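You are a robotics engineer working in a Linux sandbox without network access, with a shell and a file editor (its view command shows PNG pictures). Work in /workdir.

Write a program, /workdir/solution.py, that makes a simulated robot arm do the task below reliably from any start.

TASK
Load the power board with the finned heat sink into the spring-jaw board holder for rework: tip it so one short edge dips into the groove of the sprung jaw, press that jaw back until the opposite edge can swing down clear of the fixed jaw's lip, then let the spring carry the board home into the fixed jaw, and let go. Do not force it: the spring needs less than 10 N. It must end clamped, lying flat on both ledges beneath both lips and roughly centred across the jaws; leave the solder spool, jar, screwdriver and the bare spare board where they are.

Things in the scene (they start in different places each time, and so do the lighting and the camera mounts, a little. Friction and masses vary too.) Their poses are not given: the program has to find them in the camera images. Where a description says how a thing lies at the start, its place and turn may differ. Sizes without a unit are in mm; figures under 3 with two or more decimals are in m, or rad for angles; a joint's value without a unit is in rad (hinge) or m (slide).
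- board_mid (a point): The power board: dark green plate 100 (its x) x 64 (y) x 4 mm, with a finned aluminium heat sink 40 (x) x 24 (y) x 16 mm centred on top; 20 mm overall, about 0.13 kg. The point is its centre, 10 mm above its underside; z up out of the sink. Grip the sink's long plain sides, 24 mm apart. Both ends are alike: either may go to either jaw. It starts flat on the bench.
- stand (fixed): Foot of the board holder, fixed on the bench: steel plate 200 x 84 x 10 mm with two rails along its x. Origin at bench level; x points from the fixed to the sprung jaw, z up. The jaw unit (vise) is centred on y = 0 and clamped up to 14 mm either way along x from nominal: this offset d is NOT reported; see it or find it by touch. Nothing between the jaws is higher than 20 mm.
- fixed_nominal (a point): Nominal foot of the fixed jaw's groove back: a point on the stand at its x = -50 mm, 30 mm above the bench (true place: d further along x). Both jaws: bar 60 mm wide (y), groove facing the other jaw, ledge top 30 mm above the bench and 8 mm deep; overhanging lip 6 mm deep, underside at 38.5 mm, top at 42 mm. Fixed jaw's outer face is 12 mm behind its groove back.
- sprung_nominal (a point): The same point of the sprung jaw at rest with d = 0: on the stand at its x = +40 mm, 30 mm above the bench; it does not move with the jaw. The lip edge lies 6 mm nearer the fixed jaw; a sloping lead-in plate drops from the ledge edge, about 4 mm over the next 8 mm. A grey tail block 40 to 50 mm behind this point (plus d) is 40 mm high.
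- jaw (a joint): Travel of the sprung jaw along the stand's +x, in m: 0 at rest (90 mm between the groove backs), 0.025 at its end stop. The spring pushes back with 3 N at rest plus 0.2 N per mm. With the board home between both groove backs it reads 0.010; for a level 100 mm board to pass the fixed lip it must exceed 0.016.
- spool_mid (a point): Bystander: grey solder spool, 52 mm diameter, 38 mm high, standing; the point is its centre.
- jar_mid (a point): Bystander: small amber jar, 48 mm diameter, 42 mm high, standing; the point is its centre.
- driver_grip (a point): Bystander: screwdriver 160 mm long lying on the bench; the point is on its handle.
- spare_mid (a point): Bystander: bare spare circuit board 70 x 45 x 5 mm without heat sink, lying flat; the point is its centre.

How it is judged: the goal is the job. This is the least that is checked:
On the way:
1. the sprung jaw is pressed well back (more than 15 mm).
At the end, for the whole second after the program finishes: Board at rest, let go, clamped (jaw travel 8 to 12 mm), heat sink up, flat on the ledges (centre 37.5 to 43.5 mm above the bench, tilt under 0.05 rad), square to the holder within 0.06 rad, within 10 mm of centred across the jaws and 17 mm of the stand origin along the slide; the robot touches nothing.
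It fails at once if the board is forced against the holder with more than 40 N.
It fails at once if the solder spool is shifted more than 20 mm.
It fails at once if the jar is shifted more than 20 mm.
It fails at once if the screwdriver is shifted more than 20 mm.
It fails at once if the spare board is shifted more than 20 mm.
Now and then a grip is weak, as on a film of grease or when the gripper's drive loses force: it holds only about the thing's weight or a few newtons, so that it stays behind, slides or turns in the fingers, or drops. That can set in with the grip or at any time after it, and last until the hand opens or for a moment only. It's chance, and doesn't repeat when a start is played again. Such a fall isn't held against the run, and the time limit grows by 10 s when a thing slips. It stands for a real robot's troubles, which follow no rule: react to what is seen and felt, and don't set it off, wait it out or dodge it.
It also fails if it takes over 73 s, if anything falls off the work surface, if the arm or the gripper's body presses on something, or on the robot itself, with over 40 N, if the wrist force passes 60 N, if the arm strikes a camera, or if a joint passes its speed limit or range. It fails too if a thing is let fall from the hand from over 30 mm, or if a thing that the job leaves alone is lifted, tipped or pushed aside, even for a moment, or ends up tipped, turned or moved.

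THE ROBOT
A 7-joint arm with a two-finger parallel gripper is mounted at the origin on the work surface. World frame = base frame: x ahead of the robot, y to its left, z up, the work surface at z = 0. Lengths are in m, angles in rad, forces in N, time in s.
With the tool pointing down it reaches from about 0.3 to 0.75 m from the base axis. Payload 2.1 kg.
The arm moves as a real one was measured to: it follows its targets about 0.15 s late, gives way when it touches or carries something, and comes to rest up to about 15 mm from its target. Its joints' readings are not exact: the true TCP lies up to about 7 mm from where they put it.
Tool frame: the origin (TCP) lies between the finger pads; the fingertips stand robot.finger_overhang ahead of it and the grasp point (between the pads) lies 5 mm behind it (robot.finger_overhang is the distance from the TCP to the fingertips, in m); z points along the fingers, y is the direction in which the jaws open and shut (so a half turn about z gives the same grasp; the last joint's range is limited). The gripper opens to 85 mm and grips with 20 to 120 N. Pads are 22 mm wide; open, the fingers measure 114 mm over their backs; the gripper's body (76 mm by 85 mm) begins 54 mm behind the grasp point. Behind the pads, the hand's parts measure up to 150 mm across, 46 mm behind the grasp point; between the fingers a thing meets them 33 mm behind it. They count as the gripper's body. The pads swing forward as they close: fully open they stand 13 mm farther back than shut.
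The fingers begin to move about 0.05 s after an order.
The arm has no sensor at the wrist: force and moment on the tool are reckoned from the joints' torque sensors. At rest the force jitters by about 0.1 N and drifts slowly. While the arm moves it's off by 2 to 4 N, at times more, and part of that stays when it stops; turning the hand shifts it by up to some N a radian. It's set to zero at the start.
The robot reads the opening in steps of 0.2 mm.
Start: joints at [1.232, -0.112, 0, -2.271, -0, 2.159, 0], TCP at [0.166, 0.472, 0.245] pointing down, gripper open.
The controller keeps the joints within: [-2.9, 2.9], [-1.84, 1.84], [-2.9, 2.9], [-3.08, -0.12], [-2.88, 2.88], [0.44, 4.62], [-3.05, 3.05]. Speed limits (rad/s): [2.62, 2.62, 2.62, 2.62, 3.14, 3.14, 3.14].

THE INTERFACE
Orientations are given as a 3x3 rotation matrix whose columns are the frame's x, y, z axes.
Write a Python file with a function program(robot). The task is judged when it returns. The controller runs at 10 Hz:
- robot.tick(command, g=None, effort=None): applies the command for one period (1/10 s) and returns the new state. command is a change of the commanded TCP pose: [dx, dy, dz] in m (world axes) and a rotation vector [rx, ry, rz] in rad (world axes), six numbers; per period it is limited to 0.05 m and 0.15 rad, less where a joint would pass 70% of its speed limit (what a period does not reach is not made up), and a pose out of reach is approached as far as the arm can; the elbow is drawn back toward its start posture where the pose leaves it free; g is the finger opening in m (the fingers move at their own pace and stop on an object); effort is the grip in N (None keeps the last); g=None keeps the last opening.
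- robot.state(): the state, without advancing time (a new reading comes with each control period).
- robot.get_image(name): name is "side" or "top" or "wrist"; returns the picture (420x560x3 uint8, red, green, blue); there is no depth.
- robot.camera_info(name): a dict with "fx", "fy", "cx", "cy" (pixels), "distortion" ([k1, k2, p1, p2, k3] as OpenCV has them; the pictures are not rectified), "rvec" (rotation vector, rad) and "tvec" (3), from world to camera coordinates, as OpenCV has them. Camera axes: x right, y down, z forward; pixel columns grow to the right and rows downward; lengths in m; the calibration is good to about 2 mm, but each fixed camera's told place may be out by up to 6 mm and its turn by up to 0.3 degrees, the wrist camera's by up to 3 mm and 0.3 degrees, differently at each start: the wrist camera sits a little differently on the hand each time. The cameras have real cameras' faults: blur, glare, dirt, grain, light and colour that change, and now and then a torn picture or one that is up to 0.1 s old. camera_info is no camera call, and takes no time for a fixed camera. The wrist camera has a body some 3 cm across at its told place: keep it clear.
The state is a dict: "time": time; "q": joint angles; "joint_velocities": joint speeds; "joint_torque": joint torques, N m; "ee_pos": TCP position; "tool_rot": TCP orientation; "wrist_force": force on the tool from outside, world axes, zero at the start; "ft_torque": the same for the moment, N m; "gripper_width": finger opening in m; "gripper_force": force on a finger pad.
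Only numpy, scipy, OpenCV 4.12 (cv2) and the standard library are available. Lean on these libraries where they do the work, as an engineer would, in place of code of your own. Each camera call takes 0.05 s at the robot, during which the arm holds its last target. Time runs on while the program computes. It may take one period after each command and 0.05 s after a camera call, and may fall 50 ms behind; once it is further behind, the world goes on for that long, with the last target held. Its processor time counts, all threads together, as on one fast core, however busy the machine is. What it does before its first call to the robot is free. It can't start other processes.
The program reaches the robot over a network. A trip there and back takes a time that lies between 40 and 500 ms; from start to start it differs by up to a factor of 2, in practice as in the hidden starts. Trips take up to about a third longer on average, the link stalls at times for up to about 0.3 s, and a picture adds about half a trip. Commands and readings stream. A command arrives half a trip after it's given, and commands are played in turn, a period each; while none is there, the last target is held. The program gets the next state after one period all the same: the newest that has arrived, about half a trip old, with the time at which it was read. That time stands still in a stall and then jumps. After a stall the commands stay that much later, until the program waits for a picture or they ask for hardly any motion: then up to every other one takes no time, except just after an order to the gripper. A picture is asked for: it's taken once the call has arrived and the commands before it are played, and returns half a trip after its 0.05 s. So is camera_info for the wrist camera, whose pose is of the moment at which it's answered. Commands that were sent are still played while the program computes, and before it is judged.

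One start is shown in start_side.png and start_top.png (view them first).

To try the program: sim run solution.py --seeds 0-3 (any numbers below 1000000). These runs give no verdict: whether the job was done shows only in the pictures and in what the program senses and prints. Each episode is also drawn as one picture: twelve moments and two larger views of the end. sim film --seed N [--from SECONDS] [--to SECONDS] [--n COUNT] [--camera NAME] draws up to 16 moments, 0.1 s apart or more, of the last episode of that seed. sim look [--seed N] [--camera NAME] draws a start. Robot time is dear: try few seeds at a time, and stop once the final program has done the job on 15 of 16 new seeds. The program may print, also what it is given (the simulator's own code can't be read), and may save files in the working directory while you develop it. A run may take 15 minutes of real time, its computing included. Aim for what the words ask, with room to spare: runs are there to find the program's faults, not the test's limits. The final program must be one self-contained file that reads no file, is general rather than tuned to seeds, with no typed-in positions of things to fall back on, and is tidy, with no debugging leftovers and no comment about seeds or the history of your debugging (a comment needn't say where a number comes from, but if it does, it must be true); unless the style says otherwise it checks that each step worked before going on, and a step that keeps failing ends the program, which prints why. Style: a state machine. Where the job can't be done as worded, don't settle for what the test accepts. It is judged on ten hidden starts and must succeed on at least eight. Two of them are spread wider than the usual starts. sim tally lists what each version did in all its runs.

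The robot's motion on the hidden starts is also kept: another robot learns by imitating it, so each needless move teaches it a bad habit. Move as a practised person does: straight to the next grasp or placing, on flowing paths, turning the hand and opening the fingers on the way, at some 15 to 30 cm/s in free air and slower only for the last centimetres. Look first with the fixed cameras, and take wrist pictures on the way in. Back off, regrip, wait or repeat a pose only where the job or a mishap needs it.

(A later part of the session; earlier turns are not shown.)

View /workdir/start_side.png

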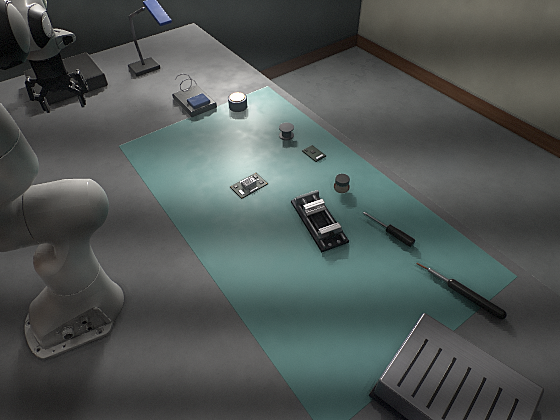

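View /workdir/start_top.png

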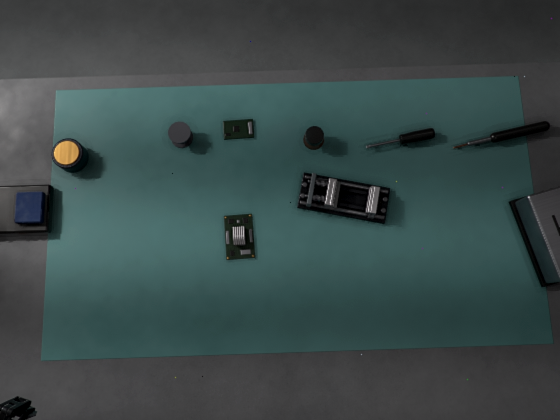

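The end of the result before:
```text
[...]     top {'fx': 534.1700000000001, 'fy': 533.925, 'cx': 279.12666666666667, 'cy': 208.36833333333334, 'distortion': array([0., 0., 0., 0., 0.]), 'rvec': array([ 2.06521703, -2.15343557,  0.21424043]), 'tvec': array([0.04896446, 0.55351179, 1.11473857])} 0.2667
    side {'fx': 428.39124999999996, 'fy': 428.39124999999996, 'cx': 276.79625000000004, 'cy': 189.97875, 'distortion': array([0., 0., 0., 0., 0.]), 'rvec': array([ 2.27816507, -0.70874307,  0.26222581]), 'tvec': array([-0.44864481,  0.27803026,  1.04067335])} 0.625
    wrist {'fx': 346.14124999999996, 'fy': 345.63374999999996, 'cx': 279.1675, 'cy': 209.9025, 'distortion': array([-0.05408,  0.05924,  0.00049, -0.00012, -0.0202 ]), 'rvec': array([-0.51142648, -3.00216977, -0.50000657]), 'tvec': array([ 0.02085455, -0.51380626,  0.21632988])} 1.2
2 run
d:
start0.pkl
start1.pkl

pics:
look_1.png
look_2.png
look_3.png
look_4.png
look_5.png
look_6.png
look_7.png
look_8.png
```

```bash
cd /workdir; python3 -c "
import pickle,cv2,numpy as np
np.set_printoptions(precision=4,suppress=True)
for k in (0,1):
  D=pickle.load(open(f'd/start{k}.pkl','rb'));s=D['s']
  for n in ('top','side','wrist'):
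    c=D[n][1];R=cv2.Rodrigues(c['rvec'])[0];p=-R.T@c['tvec']
    print(n,p,R[2])
  print(s['tool_rot'].T@(p-s['ee_pos']));print(s['tool_rot'].T@R.T)
"
for s in $(seq 6 29); do sim look --seed $s --camera top >/dev/null; done; python3 -c "
import cv2,numpy as np
im=[cv2.resize(cv2.imread(f'pics/look_{i}.png'),None,fx=.7,fy=.7,interpolation=cv2.INTER_AREA) for i in range(9,33)]
cv2.imwrite('m.png',np.vstack([np.hstack(im[4*k:4*k+4]) for k in range(6)]))"
```

View /workdir/m.png

```text
top [0.3134 0.0249 1.2052] [ 0.2061  0.0008 -0.9785]
side [ 0.0912 -0.6973  0.9311] [ 0.3796  0.5849 -0.7168]
wrist [0.1573 0.3856 0.3712] [ 0.1075  0.3058 -0.946 ]
[-0.0844  0.0202 -0.1275]
[[-0.0013  0.9448  0.3275]
 [-1.     -0.0013 -0.0002]
 [ 0.0002 -0.3275  0.9448]]
top [0.331  0.0143 1.1842] [ 0.1982 -0.003  -0.9802]
side [ 0.0917 -0.7117  0.9167] [ 0.3835  0.5915 -0.7093]
wrist [0.1573 0.3856 0.3712] [ 0.1075  0.3058 -0.946 ]
[-0.0844  0.0202 -0.1275]
[[-0.0013  0.9448  0.3275]
 [-1.     -0.0013 -0.0002]
 [ 0.0002 -0.3275  0.9448]]
```

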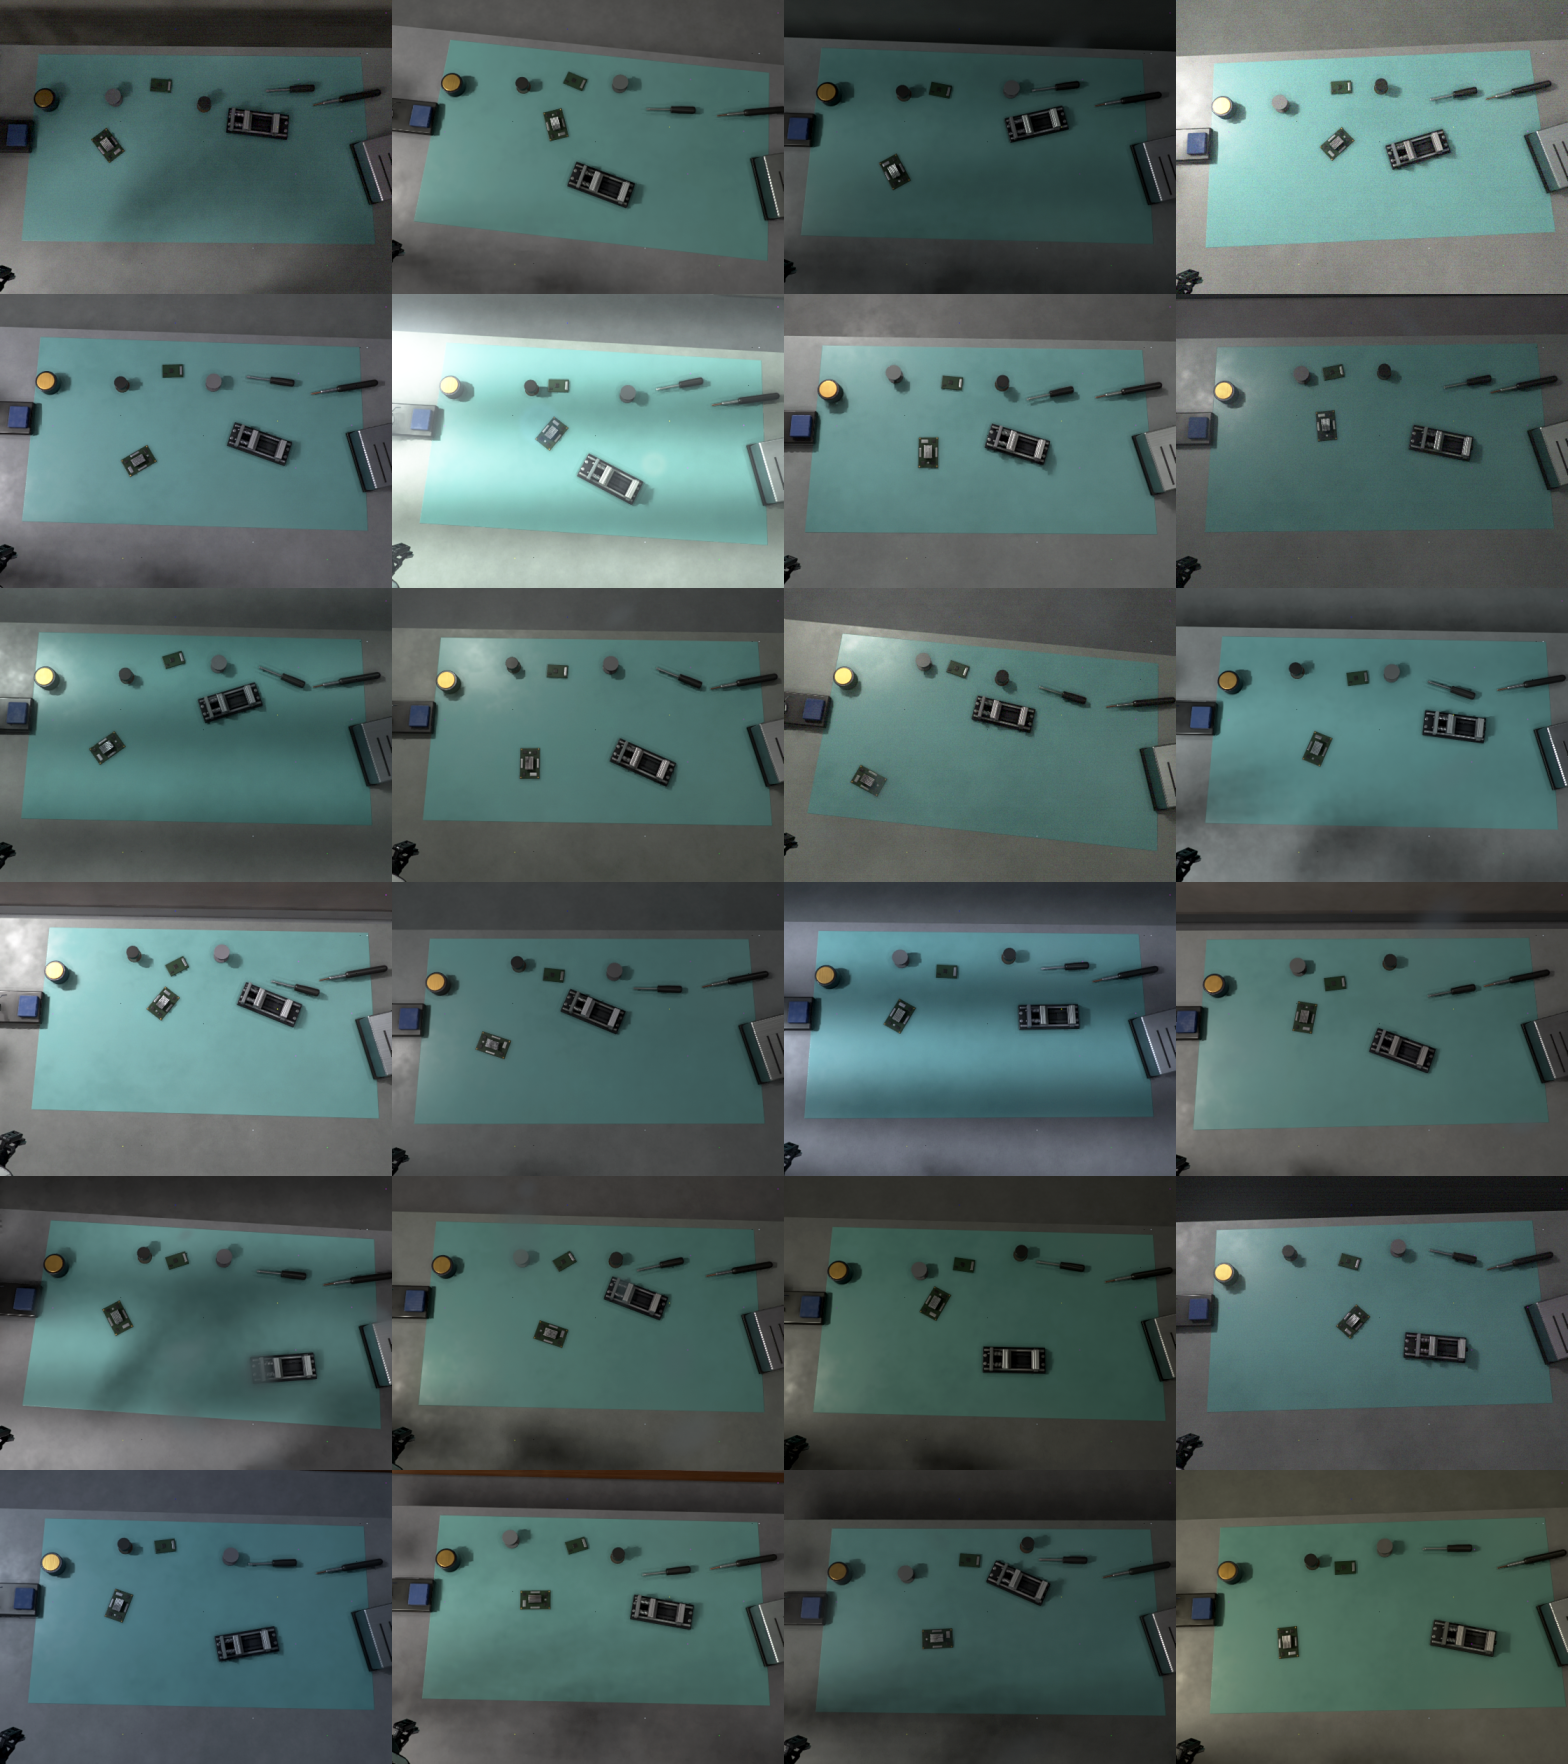

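```bash
cd /workdir; cat > p1.py <<'E'
import numpy as np, pickle, cv2
from scipy.spatial.transform import Rotation as Ro
def down(y): return np.array([[np.cos(y),np.sin(y),0],[np.sin(y),-np.cos(y),0],[0,0,-1.]])
def program(robot):
    s=robot.state(); L=[];P=[]
    c=robot.camera_info('top');R=cv2.Rodrigues(c['rvec'])[0];o=-R.T@c['tvec']
    def w(u,v,z):
        d=R.T@np.array([(u-c['cx'])/c['fx'],(v-c['cy'])/c['fy'],1]);return o+d*(z-o[2])/d[2]
    b=w(183,214,.004); e=w(199,231,.004)-w(167,197,.004); by=np.arctan2(e[1],e[0])%np.pi
    st=w(312,165,.01); e=w(271,148,.01)-w(352,182,.01); sy=np.arctan2(e[1],e[0])
    print(b,by,st,sy)
    S={'p':s['ee_pos'].copy(),'R':s['tool_rot'].copy()}
    def go(p,Rt,T,g=None,hold=0):
        p0=S['p'].copy();R0=S['R'];rv=Ro.from_matrix(Rt@R0.T).as_rotvec();n=int(T*10);a0=0
        for i in range(1,n+1+hold):
            u=min(1,i/n);a=u*u*(3-2*u)
            s=robot.tick(np.r_[(p-p0)*(a-a0),rv*(a-a0)],g);a0=a
            L.append((p0+(p-p0)*a,Ro.from_rotvec(rv*a).as_matrix()@R0,s))
        S['p']=np.array(p);S['R']=Rt
    def pic():
        im=robot.get_image('wrist');s=robot.state();P.append((im,robot.camera_info('wrist'),s))
    Z=np.array([0,0,1.]);b[2]=0;st[2]=0
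    go(b+.11*Z,down(by),2.2,.05,10);pic()
    go(b+.06*Z,down(by),.6,None,10);pic()
    ex=np.array([np.cos(sy),np.sin(sy),0]);ey=np.cross(Z,ex)
    go(b+.12*Z,down(by),.6)
    go(st+.15*Z+.05*ex,down(sy),2,.085,10);pic()
    go(st+.09*Z+.09*ex,down(sy),1,None,10);pic()
    go(st+.09*Z+.0*ex,down(sy),1,None,10);pic()
    for k in range(5): go(S['p']+.002*ex,S['R'],.1,None,6)
    for k in range(5): go(S['p']-.002*ex,S['R'],.1,None,6)
    for k in range(5): go(S['p']-.002*Z,S['R'],.1,None,6)
    for k in range(5): go(S['p']+.002*Z,S['R'],.1,None,6)
    go(st+.10*Z+.09*ey,down(sy-np.pi/2)@Ro.from_rotvec([0,0,0]).as_matrix(),2,None,8);pic()
    go(st+.09*Z,down(sy-np.pi+.01),2,None,8);pic()
    pickle.dump((L,P,b,by,st,sy),open('d/e1.pkl','wb'))
E
sim run p1.py --seeds 0; python3 -c "
import pickle,cv2,numpy as np
from scipy.spatial.transform import Rotation as Ro
np.set_printoptions(precision=1,suppress=True,linewidth=200)
L,P,*_=pickle.load(open('d/e1.pkl','rb'))
im=[cv2.resize(p[0][:,:,::-1],None,fx=1.5,fy=1.5,interpolation=cv2.INTER_CUBIC) for p in P];im.append(im[0]*0)
cv2.imwrite('m.png',np.vstack([np.hstack(im[2*k:2*k+2]) for k in range(2)]))
cv2.imwrite('m2.png',np.vstack([np.hstack(im[2*k:2*k+2]) for k in range(2,4)]))
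for p,R,s in L[::2]: print(round(s['time'],2),p*1e3,(s['ee_pos']-p)*1e3,Ro.from_matrix(s['tool_rot']@R.T).as_rotvec()*1e3,s['wrist_force'],round(s['gripper_width']*1e3,1))
"
```

View /workdir/m.png

View /workdir/m2.png

```text
seed 0: ran (38.19 s)
  peaks (forces smoothed over 0.04 s; joint_speed as a share of its limit): {'wrist_N': 1.35, 'joint_speed': 0.37}
  printed:
    [0.55820595 0.22687232 0.004     ] 0.757562056692799 [ 0.66883219 -0.06504369  0.01      ] 1.1511993515267671
seed 0 drawn, picture: /workdir/pics/film_3_0.png
1 run
0.0 [168.5 470.  242.6] [-2.4  1.5  0.8] [-0.   0.   2.9] [0. 0. 0.] 85.4
0.17 [186.  459.1 236.7] [-19.9  12.4   6.8] [-0.1  0.1 24.1] [-0.   0.1  0.1] 85.4
0.38 [217.7 439.3 225.9] [-50.9  31.8  17.4] [-0.5  0.5 60.9] [-1.4  0.3  0.3] 60.4
0.57 [260.  413.  211.5] [-77.8  47.4  26.7] [-10.3   7.3  80.8] [-1.6  2.4 -2.3] 50.0
0.78 [309.3 382.2 194.7] [-93.5  56.5  32.8] [-15.5  14.3  98. ] [-2.3  1.4 -0.7] 50.0
0.97 [362.2 349.2 176.7] [-104.    62.1   36.7] [-13.1  15.6 111.2] [-0.6  1.4  0.3] 50.0
1.18 [415.1 316.2 158.7] [-107.9   63.2   38.6] [ -8.8  14.8 116.3] [ 0.4  0.5 -0.5] 50.0
1.38 [464.4 285.4 141.9] [-106.    57.6   36.6] [ -7.9   6.6 115.7] [ 0.  -0.  -2.1] 50.0
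1.57 [506.7 259.  127.5] [-97.4  48.3  34.3] [-12.2  -3.7 107.9] [0.7 0.1 0.4] 50.0
1.77 [538.3 239.3 116.8] [-81.1  37.8  29.5] [-12.1  -4.6  87.7] [ 1.5 -0.3  0. ] 50.0
1.98 [555.8 228.3 110.8] [-56.8  23.2  20.1] [-13.7  -2.9  57.4] [ 2.5 -0.1 -0.2] 50.0
2.17 [558.2 226.9 110. ] [-26.    5.1   9. ] [-16.   -5.1  20.1] [ 1.9 -0.6 -0.9] 50.0
2.38 [558.2 226.9 110. ] [-6.1 -4.7  1.3] [-17.5  -8.4  -3.2] [ 1.3 -1.5 -1.3] 50.0
2.57 [558.2 226.9 110. ] [-1.9 -3.4 -0.9] [-13.6  -8.   -5. ] [ 3.2 -1.4 -0.4] 50.0
2.77 [558.2 226.9 110. ] [-2.2 -1.  -1.1] [-7.2 -5.9 -3.6] [ 2.2 -1.7 -1.1] 50.0
2.98 [558.2 226.9 110. ] [-2.1 -0.6 -1.5] [-1.8 -3.2 -5.1] [ 3.  -1.4 -0.4] 50.0
3.86 [558.2 226.9 106.3] [-2.1  1.   1.6] [ 7.   1.  -1.6] [ 1.7 -1.7 -0.3] 50.0
4.06 [558.2 226.9  85. ] [-2.1  1.  22.9] [ 7.   1.  -1.6] [ 1.7 -1.4 -0.2] 50.0
4.25 [558.2 226.9  63.7] [-2.6  1.2 43.2] [ 7.3  2.9 -0.6] [ 3.7 -1.5  1.1] 50.0
4.46 [558.2 226.9  60. ] [-5.1 -0.2 29.2] [ 2.  16.2 -1.1] [ 3.4 -1.5  1.9] 50.0
4.66 [558.2 226.9  60. ] [-5.1 -0.8  2.6] [-2.8 17.3 -0.6] [ 2.  -0.9 -1.2] 50.0
4.86 [558.2 226.9  60. ] [-4.2 -0.2 -3.7] [-0.7 14.3  0.4] [ 2.  -1.8 -1. ] 50.0
5.06 [558.2 226.9  60. ] [-2.9  0.1 -2.9] [ 0.8 12.6  3. ] [ 1.7 -1.2 -1.2] 50.0
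5.26 [558.2 226.9  60. ] [-3.1  0.1 -3.2] [ 1.2 13.4  6.2] [ 1.1 -1.9 -0.2] 50.0
6.14 [558.2 226.9  64.4] [-3.   0.2 -7.9] [ 2.5 14.5 13.5] [ 1.9 -1.1 -1.1] 50.0
6.34 [558.2 226.9  90. ] [ -3.    0.2 -33.4] [ 2.5 14.6 13.5] [ 2.  -1.1 -1.2] 50.0
6.54 [558.2 226.9 115.6] [ -0.9   1.  -55.9] [ 4.1  8.8 15.3] [ 1.5 -1.  -1.9] 50.0
6.74 [559.2 225.1 120.2] [  5.6   6.  -39. ] [ 14.3 -17.9  13.5] [ 0.5 -0.6 -1. ] 50.0
6.94 [566.2 211.9 121.8] [ -1.6  19.7 -10. ] [ 18.9 -21.5  -7.5] [ 1.8 -1.5  0. ] 50.0
7.14 [578.7 188.4 124.7] [-14.9  40.5  -3.7] [ 17.9 -18.1 -45.8] [ 1.7  1.1 -0.2] 75.8
7.34 [595.1 157.5 128.5] [-26.3  57.5  -7.9] [  11.9  -18.8 -102.9] [ 1.6 -0.2 -0.4] 85.0
7.54 [613.9 122.2 132.8] [-34.1  67.1 -10.3] [  12.   -22.3 -134.5] [ 1.3  1.  -1.6] 85.0
7.74 [633.5  85.3 137.2] [-38.4  71.8  -8.2] [  12.3  -25.7 -148.6] [1.8 0.9 0.2] 85.0
7.94 [652.3  50.  141.5] [-39.5  71.2  -7.4] [  10.5  -27.6 -150.5] [-0.1 -0.7 -0.4] 85.0
8.13 [668.7  19.1 145.3] [-37.6  66.3  -7.3] [   7.6  -28.7 -143.9] [ 0.8 -0.1 -0.7] 85.0
8.34 [681.2  -4.4 148.2] [-31.   52.4  -5.6] [   3.8  -29.  -121.7] [ 0.3  0.1 -0.2] 85.0
8.54 [688.3 -17.6 149.8] [-21.9  34.4  -3.6] [  0.2 -28.1 -91.5] [-0.1  1.8 -0.1] 85.0
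8.74 [689.2 -19.4 150. ] [-10.2  12.7  -1.5] [ -2.5 -26.1 -53.7] [ 0.1  1.1 -0.8] 85.0
8.94 [689.2 -19.4 150. ] [-2.2  0.7 -0.7] [ -1.2 -23.4 -28.4] [-1.5 -0.2 -0.1] 85.0
9.13 [689.2 -19.4 150. ] [ 0.2  0.2 -1.1] [  1.8 -21.1 -20.3] [-1.3  0.  -0.5] 85.0
9.34 [689.2 -19.4 150. ] [ 0.3  2.  -1.1] [  4.  -20.4 -18.2] [0.1 0.1 0.8] 85.0
9.54 [689.2 -19.4 150. ] [ 0.3  1.8 -1.1] [  6.  -20.4 -19.1] [-0.  -0.5 -0.2] 85.0
10.43 [689.7 -18.4 148.3] [-0.1  1.1  0.5] [  7.9 -20.4 -16.8] [-0.1 -1.5  0.6] 85.0
10.63 [692.7 -11.5 137. ] [-3.2 -5.8 11.8] [  7.9 -20.4 -16.8] [-0.1 -1.3  0.9] 85.0
10.83 [697.3  -1.1 120. ] [ -8.1 -15.   27.8] [  8.7 -18.9 -15.2] [-0.3 -0.5  1.7] 85.0
11.03 [702.    9.3 103. ] [-14.1 -18.6  35.2] [13.2 -6.2 -6.3] [-0.5 -0.1  0.3] 85.0
11.23 [705.   16.1  91.7] [-16.9 -15.4  29.1] [19.6 12.2  7. ] [-0.7 -0.2  0.1] 85.0
11.43 [705.5  17.1  90. ] [-13.1  -6.3  13.1] [21.8 16.4 15.5] [ 0.3  0.6 -0.6] 85.0
11.63 [705.5  17.1  90. ] [-9.   0.8  1. ] [20.4 16.6 16.9] [-1.2 -0.   0.7] 85.0
11.83 [705.5  17.1  90. ] [-6.7  1.7 -0.9] [19.3 14.8 16.7] [ 0.1  0.2 -0.8] 85.0
12.03 [705.5  17.1  90. ] [-5.8  1.6  0.1] [18.9 12.7 16.6] [ 0.8  0.1 -1.2] 85.0
12.23 [705.5  17.1  90. ] [-5.8  1.5  0.1] [18.4 12.7 16.6] [ 0.7  0.5 -1. ] 85.0
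13.12 [704.5  14.8  90. ] [-4.8  3.6  0.1] [17.2 12.7 16.5] [ 0.8  0.7 -0.4] 85.0
13.32 [697.6  -0.6  90. ] [ 2.1 19.   0.1] [17.2 12.7 16.5] [ 0.7  0.3 -0.5] 85.0
13.52 [687.2 -23.9  90. ] [12.6 41.3  0. ] [16.3 12.7 16. ] [-0.6  2.2  0.1] 85.0
13.72 [676.8 -47.3  90. ] [21.8 49.6 -1.4] [12.8 15.8 -1.8] [ 1.2  1.9 -0.9] 85.0
13.92 [669.9 -62.7  90. ] [22.3 39.7 -5.9] [ 10.6  21.  -18.8] [-0.4 -0.6 -1.3] 85.0
14.12 [668.8 -65.   90. ] [13.3 17.5 -5.3] [  9.8  22.1 -20.9] [ 0.5  0.5 -0.4] 85.0
14.32 [668.8 -65.   90. ] [ 4.6  2.4 -3.7] [ 10.1  21.8 -20.1] [0.  0.2 0. ] 85.0
14.52 [668.8 -65.   90. ] [ 1.9  0.3 -3.5] [ 10.2  20.7 -19.1] [ 0.5 -0.1 -0.1] 85.0
14.72 [668.8 -65.   90. ] [ 1.9  0.3 -3.7] [ 10.2  20.1 -19.1] [ 0.6 -0.2 -0.6] 85.0
14.92 [668.8 -65.   90. ] [ 1.9  0.3 -3.7] [ 10.2  20.  -19.1] [ 0.8 -0.4 -0.8] 85.0
15.8 [669.6 -63.2  90. ] [ 1.1 -1.4 -3.7] [ 10.3  20.  -19. ] [ 0.3 -0.6 -0.9] 85.0
16.0 [669.6 -63.2  90. ] [ 1.1 -1.3 -3.7] [ 10.3  20.  -18.9] [ 0.5 -0.5 -0.8] 85.0
16.2 [669.6 -63.2  90. ] [ 1.3  0.1 -3.6] [ 11.5  19.7 -17.2] [ 0.5 -0.6 -0.6] 85.0
16.4 [669.6 -63.2  90. ] [ 1.5  1.  -3.6] [ 12.1  19.5 -16.1] [-1.  -0.4  0.2] 85.0
16.6 [670.5 -61.4  90. ] [ 0.6 -0.8 -3.6] [ 12.1  19.5 -16.1] [-0.3  0.   0.2] 85.0
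16.8 [670.5 -61.4  90. ] [ 0.6 -0.8 -3.6] [ 12.2  19.5 -16.1] [-0.4  0.2 -0.1] 85.0
17.0 [670.5 -61.4  90. ] [ 0.9  0.8 -3.6] [ 13.4  19.1 -14.2] [ 0.2 -1.4 -0.3] 85.0
17.19 [671.3 -59.6  90. ] [ 0.1 -0.6 -3.6] [ 13.8  19.  -13.6] [ 0.1 -0.2  0.8] 85.0
17.4 [671.3 -59.6  90. ] [ 0.1 -0.6 -3.6] [ 13.5  19.  -13.4] [-0.2 -0.8  0.6] 85.0
17.6 [671.3 -59.6  90. ] [ 0.2 -0.3 -3.6] [ 13.7  18.9 -12.8] [-0.8 -1.2 -1.3] 85.0
17.8 [671.3 -59.6  90. ] [ 0.4  1.3 -3.6] [ 14.7  18.6 -10.6] [-1.3  1.  -0.5] 85.0
18.0 [672.1 -57.7  90. ] [-0.4 -0.6 -3.6] [ 14.4  18.6 -10.4] [-0.9  0.8 -0.1] 85.0
18.2 [672.1 -57.7  90. ] [-0.4 -0.6 -3.6] [ 14.3  18.6 -10.2] [-0.7  0.6 -0.6] 85.0
18.4 [672.1 -57.7  90. ] [-0.2  0.9 -3.6] [15.4 18.3 -8.4] [ 0.1 -1.2 -0.4] 85.0
18.6 [672.9 -55.9  90. ] [-1.  -0.5 -3.6] [15.5 18.2 -7.6] [ 0.2 -1.1  0.9] 85.0
18.8 [672.9 -55.9  90. ] [-1.  -0.6 -3.6] [15.4 18.2 -7.5] [-0.  -0.8 -0.1] 85.0
19.0 [672.9 -55.9  90. ] [-0.9 -0.2 -3.6] [15.6 18.1 -7. ] [-0.1 -1.8 -0.1] 85.0
19.2 [672.9 -55.9  90. ] [-0.8  1.3 -3.6] [16.7 17.8 -5. ] [ 0.3  0.  -0.3] 85.0
19.4 [672.1 -57.7  90. ] [ 0.1  3.1 -3.6] [16.6 17.8 -4.9] [-0.3 -0.3 -0.7] 85.0
19.6 [672.1 -57.7  90. ] [ 0.1  3.1 -3.5] [16.5 17.8 -4.9] [ 0.4  0.4 -0.4] 85.0
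19.8 [672.1 -57.7  90. ] [ 0.   3.  -3.6] [16.2 17.8 -4.6] [ 0.4  0.6 -0.1] 85.0
20.0 [671.3 -59.6  90. ] [ 0.9  4.8 -3.5] [16.1 17.8 -4.5] [0.4 0.4 0.1] 85.0
20.2 [671.3 -59.6  90. ] [ 0.9  4.8 -3.6] [16.  17.8 -4.4] [0.5 0.4 0.1] 85.0
20.4 [671.3 -59.6  90. ] [ 0.8  4.3 -3.6] [15.8 17.8 -4.8] [0.4 0.1 0.3] 85.0
20.6 [671.3 -59.6  90. ] [ 0.7  2.5 -3.6] [15.6 17.8 -7.3] [ 1.5  0.5 -0.4] 85.0
20.8 [670.5 -61.4  90. ] [ 1.5  4.3 -3.6] [15.5 17.8 -7.3] [ 1.4  0.7 -0.4] 85.0
21.0 [670.5 -61.4  90. ] [ 1.5  4.3 -3.6] [15.6 17.8 -7.3] [ 0.9  0.7 -0.4] 85.0
21.2 [670.5 -61.4  90. ] [ 1.4  3.2 -3.5] [15.2 17.8 -8.6] [-0.1  1.2  0.6] 85.0
21.4 [669.6 -63.2  90. ] [ 2.1  4.4 -3.6] [15.2 17.8 -9.5] [-0.   2.   0.7] 85.0
21.6 [669.6 -63.2  90. ] [ 2.1  4.4 -3.5] [15.2 17.8 -9.5] [0.2 1.7 0.1] 85.0
21.8 [669.6 -63.2  90. ] [ 2.1  4.  -3.6] [15.  17.9 -9.8] [0.5 2.4 0.1] 85.0
22.0 [669.6 -63.2  90. ] [ 2.   2.4 -3.6] [ 14.8  17.9 -11.9] [-0.6  1.3  0.3] 85.0
22.2 [668.8 -65.   90. ] [ 2.8  4.2 -3.6] [ 14.8  17.9 -11.9] [-0.4  1.4  0.1] 85.0
22.4 [668.8 -65.   90. ] [ 2.8  4.2 -3.6] [ 14.8  17.9 -11.9] [-0.6  1.6  0.3] 85.0
22.6 [668.8 -65.   90. ] [ 2.5  3.  -3.7] [ 14.4  18.2 -13.4] [-0.3  0.8 -0.3] 85.0
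22.8 [668.8 -65.   88. ] [ 2.4  2.4 -1.8] [ 14.4  18.3 -14.3] [ 0.4  1.  -1.2] 85.0
23.0 [668.8 -65.   88. ] [ 2.4  2.4 -1.7] [ 14.4  18.3 -14.3] [ 0.3  0.4 -0.5] 85.0
23.2 [668.8 -65.   88. ] [ 2.1  2.4 -2.1] [ 14.5  19.  -14.3] [-1.   1.3 -0.5] 85.0
23.4 [668.8 -65.   88. ] [ 1.3  2.4 -3.1] [ 14.4  19.7 -14.3] [-0.   1.  -0.3] 85.0
23.6 [668.8 -65.   86. ] [ 1.4  2.4 -1.1] [ 14.4  19.3 -14.3] [ 0.1  1.  -0.2] 85.0
23.8 [668.8 -65.   86. ] [ 1.4  2.4 -1.1] [ 14.4  19.3 -14.2] [-0.1  0.7 -0.2] 85.0
24.0 [668.8 -65.   86. ] [ 0.8  2.5 -2.1] [ 14.3  19.6 -14.2] [-0.4  0.5 -1.3] 85.0
24.19 [668.8 -65.   84. ] [ 0.7  2.4 -0.4] [ 14.2  19.3 -14.2] [ 0.9  0.1 -1.3] 85.0
24.4 [668.8 -65.   84. ] [ 0.7  2.4 -0.4] [ 14.2  19.2 -14.2] [ 1.2 -0.2 -1.2] 85.0
24.6 [668.8 -65.   84. ] [ 0.6  2.5 -0.6] [ 14.2  19.3 -14.2] [ 1.2  0.7 -0.5] 85.0
24.79 [668.8 -65.   84. ] [-0.1  2.5 -1.7] [ 14.1  19.5 -14.2] [-1.   1.1 -0. ] 85.0
25.0 [668.8 -65.   82. ] [0.  2.5 0.3] [ 14.1  19.1 -14.2] [-1.1  1.  -0.1] 85.0
25.2 [668.8 -65.   82. ] [0.  2.5 0.3] [ 14.   19.1 -14.2] [-0.9  0.9 -0.2] 85.0
25.4 [668.8 -65.   82. ] [-0.6  2.5 -0.6] [ 14.   19.4 -14.2] [0.8 0.  0.1] 85.0
25.6 [668.8 -65.   80. ] [-0.7  2.5  1.1] [ 13.9  19.1 -14.2] [0.5 0.2 0.7] 85.0
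25.8 [668.8 -65.   80. ] [-0.7  2.5  1.1] [ 13.9  19.  -14.2] [0.3 0.3 0.9] 85.0
26.0 [668.8 -65.   80. ] [-0.8  2.5  0.8] [ 13.9  19.1 -14.2] [0.7 0.5 2. ] 85.0
26.2 [668.8 -65.   80. ] [-1.4  2.6 -0.2] [ 13.9  19.2 -14.2] [ 0.3 -0.5  0.7] 85.0
26.4 [668.8 -65.   82. ] [-1.4  2.5 -2.2] [ 13.8  18.9 -14.2] [ 0.2 -0.3  0.4] 85.0
26.6 [668.8 -65.   82. ] [-1.3  2.5 -2.2] [ 13.8  18.8 -14.2] [ 0.1 -0.7  0.3] 85.0
26.8 [668.8 -65.   82. ] [-1.2  2.5 -2.1] [ 13.7  18.2 -14.2] [ 0.4 -1.   0.1] 85.0
26.92 [668.8 -65.   84. ] [-1.2  2.5 -4.1] [ 13.7  18.1 -14.2] [ 0.2 -1.   0.2] 85.0
27.2 [668.8 -65.   84. ] [-1.2  2.5 -4.1] [ 13.7  18.1 -14.2] [ 0.2 -1.1  0.2] 85.0
27.4 [668.8 -65.   84. ] [-1.1  2.5 -4.1] [ 13.7  18.  -14.2] [ 0.7 -0.8  0.2] 85.0
27.6 [668.8 -65.   84. ] [-1.   2.5 -4. ] [ 13.7  17.4 -14.2] [ 0.2 -0.5  0.7] 85.0
27.8 [668.8 -65.   86. ] [-1.   2.5 -6. ] [ 13.7  17.4 -14.2] [ 0.1 -0.4  0.6] 85.0
28.0 [668.8 -65.   86. ] [-0.9  2.5 -5.9] [ 13.6  17.2 -14.2] [-0.2 -0.2  0.4] 85.0
28.2 [668.8 -65.   86. ] [-0.2  2.4 -4. ] [ 13.4  14.4 -14.2] [-0.3  0.3 -1.3] 85.0
28.4 [668.8 -65.   88. ] [-0.1  2.4 -5.7] [ 13.3  13.9 -14.2] [-0.2  0.3 -0.6] 85.0
28.6 [668.8 -65.   88. ] [-0.1  2.4 -5.7] [ 13.3  13.9 -14.2] [ 0.2  0.4 -1. ] 85.0
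28.8 [668.8 -65.   88. ] [ 0.2  2.4 -5.1] [ 13.2  13.  -14.1] [-0.   1.2 -0.8] 85.0
29.0 [668.8 -65.   88. ] [ 0.6  2.3 -3.9] [ 13.1  11.3 -14.1] [-0.4  0.1 -0.4] 85.0
29.2 [668.8 -65.   90. ] [ 0.6  2.3 -5.9] [ 13.1  11.3 -14.1] [-0.7 -0.2 -0.4] 85.0
29.4 [668.8 -65.   90. ] [ 0.6  2.3 -5.9] [ 13.1  11.2 -14.1] [-0.6 -0.3 -0.9] 85.0
29.6 [668.8 -65.   90. ] [ 1.2  2.3 -4.3] [ 12.9   8.8 -14.1] [-1.4  0.2 -1.5] 85.0
29.8 [668.2 -64.8  90.1] [ 1.9  2.  -4.1] [12.9  8.3 -2.7] [-0.6  0.6 -1.6] 85.0
30.0 [663.8 -62.8  90.6] [ 6.3  0.  -4.6] [13.2  7.8 81.3] [-0.6  0.8 -1.8] 85.0
30.15 [656.  -59.3  91.6] [14.1 -3.5 -5.6] [ 13.8   6.8 231.3] [-0.4  0.6 -1.3] 85.0
30.4 [645.7 -54.7  92.8] [23.  -7.9 -7. ] [ 14.9   7.6 379.8] [ 1.3 -0.3 -0.5] 85.0
30.6 [633.9 -49.5  94.3] [ 29.6 -11.1  -7.8] [ 16.1  12.5 529.2] [2.8 0.4 0.4] 85.0
30.8 [621.6 -44.   95.7] [ 34.1 -14.2  -8.7] [ 12.2  19.6 624.1] [ 2.7 -1.2 -0.3] 85.0
31.0 [609.8 -38.7  97.2] [ 35.2 -13.8  -9.1] [  9.4  21.9 650.5] [ 4.9 -2.  -0.5] 85.0
31.19 [599.5 -34.1  98.4] [ 33.8 -13.6  -8.5] [  6.5  22.8 631.3] [ 4.5 -2.8 -1.2] 85.0
31.4 [591.6 -30.6  99.4] [ 28.7 -11.7  -7.6] [  2.8  23.4 540.7] [ 6.3 -4.4 -1.1] 85.0
31.6 [587.2 -28.6  99.9] [21.5 -8.9 -6.6] [ -1.3  23.5 408.1] [ 5.6 -5.5 -1. ] 85.0
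31.8 [586.6 -28.4 100. ] [12.2 -5.3 -5.2] [ -5.2  22.8 235.9] [ 5.6 -8.1  0.2] 85.0
32.0 [586.6 -28.4 100. ] [ 5.2 -2.5 -4.1] [ -6.8  21.3 103.9] [ 5.6 -6.7 -0.9] 85.0
32.2 [586.6 -28.4 100. ] [ 2.  -1.8 -3.3] [-6.3 19.5 40.1] [ 5.  -8.1 -0.9] 85.0
32.4 [586.6 -28.4 100. ] [ 1.8 -1.8 -3.2] [-6.4 18.5 26.1] [ 5.4 -7.1 -0.6] 85.0
33.38 [587.2 -28.6  99.9] [ 1.4  0.1 -3.5] [ 0.9 17.3 29.8] [ 4.6 -8.2  0.5] 85.0
33.58 [591.6 -30.6  99.4] [-3.   2.  -2.9] [  1.6  17.3 113.3] [ 4.3 -8.2  0.8] 85.0
33.78 [599.5 -34.1  98.4] [-10.7   5.4  -2. ] [  3.4  16.5 249. ] [ 4.4 -8.2 -0.1] 85.0
33.98 [609.8 -38.7  97.2] [-20.2   8.4  -0.5] [  3.7  13.  374.3] [ 4.6 -9.2 -1.9] 85.0
34.18 [621.6 -44.   95.7] [-27.6  11.3   4. ] [  1.8   4.9 465. ] [ 3.5 -8.5 -1. ] 85.0
34.38 [633.9 -49.5  94.3] [-30.1  11.4   6. ] [ -6.4  -3.3 523. ] [  1.6 -10.7  -0. ] 85.0
34.58 [645.7 -54.7  92.8] [-28.6   8.9   4.4] [-14.9 -11.  533.8] [  3.  -10.4  -0.9] 85.0
34.77 [656.  -59.3  91.6] [-25.2   7.4   3.4] [-18.6 -19.7 509.7] [  0.3 -12.1  -0.5] 85.0
34.98 [663.8 -62.8  90.6] [-21.2   5.9   2.9] [-18.3 -19.6 433.6] [ -1.5 -12.3  -0. ] 85.0
35.18 [668.2 -64.8  90.1] [-14.7   3.1   2. ] [-16.8 -18.4 307.1] [ -3.2 -12.6   0.8] 85.0
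35.38 [668.8 -65.   90. ] [-7.1 -0.   0.6] [-16.1 -17.3 160.2] [ -2.3 -13.7  -0.1] 85.0
35.58 [668.8 -65.   90. ] [-2.  -1.1 -0.4] [-17.5 -16.2  63.2] [ -4.5 -14.4   0.3] 85.0
35.78 [668.8 -65.   90. ] [-0.6 -1.4 -0.8] [-17.8 -15.6  30.8] [ -5.  -14.    0.1] 85.0
35.98 [668.8 -65.   90. ] [-0.4 -1.2 -1. ] [-13.1 -15.9  22.9] [ -4.5 -13.4   1.4] 85.0
```

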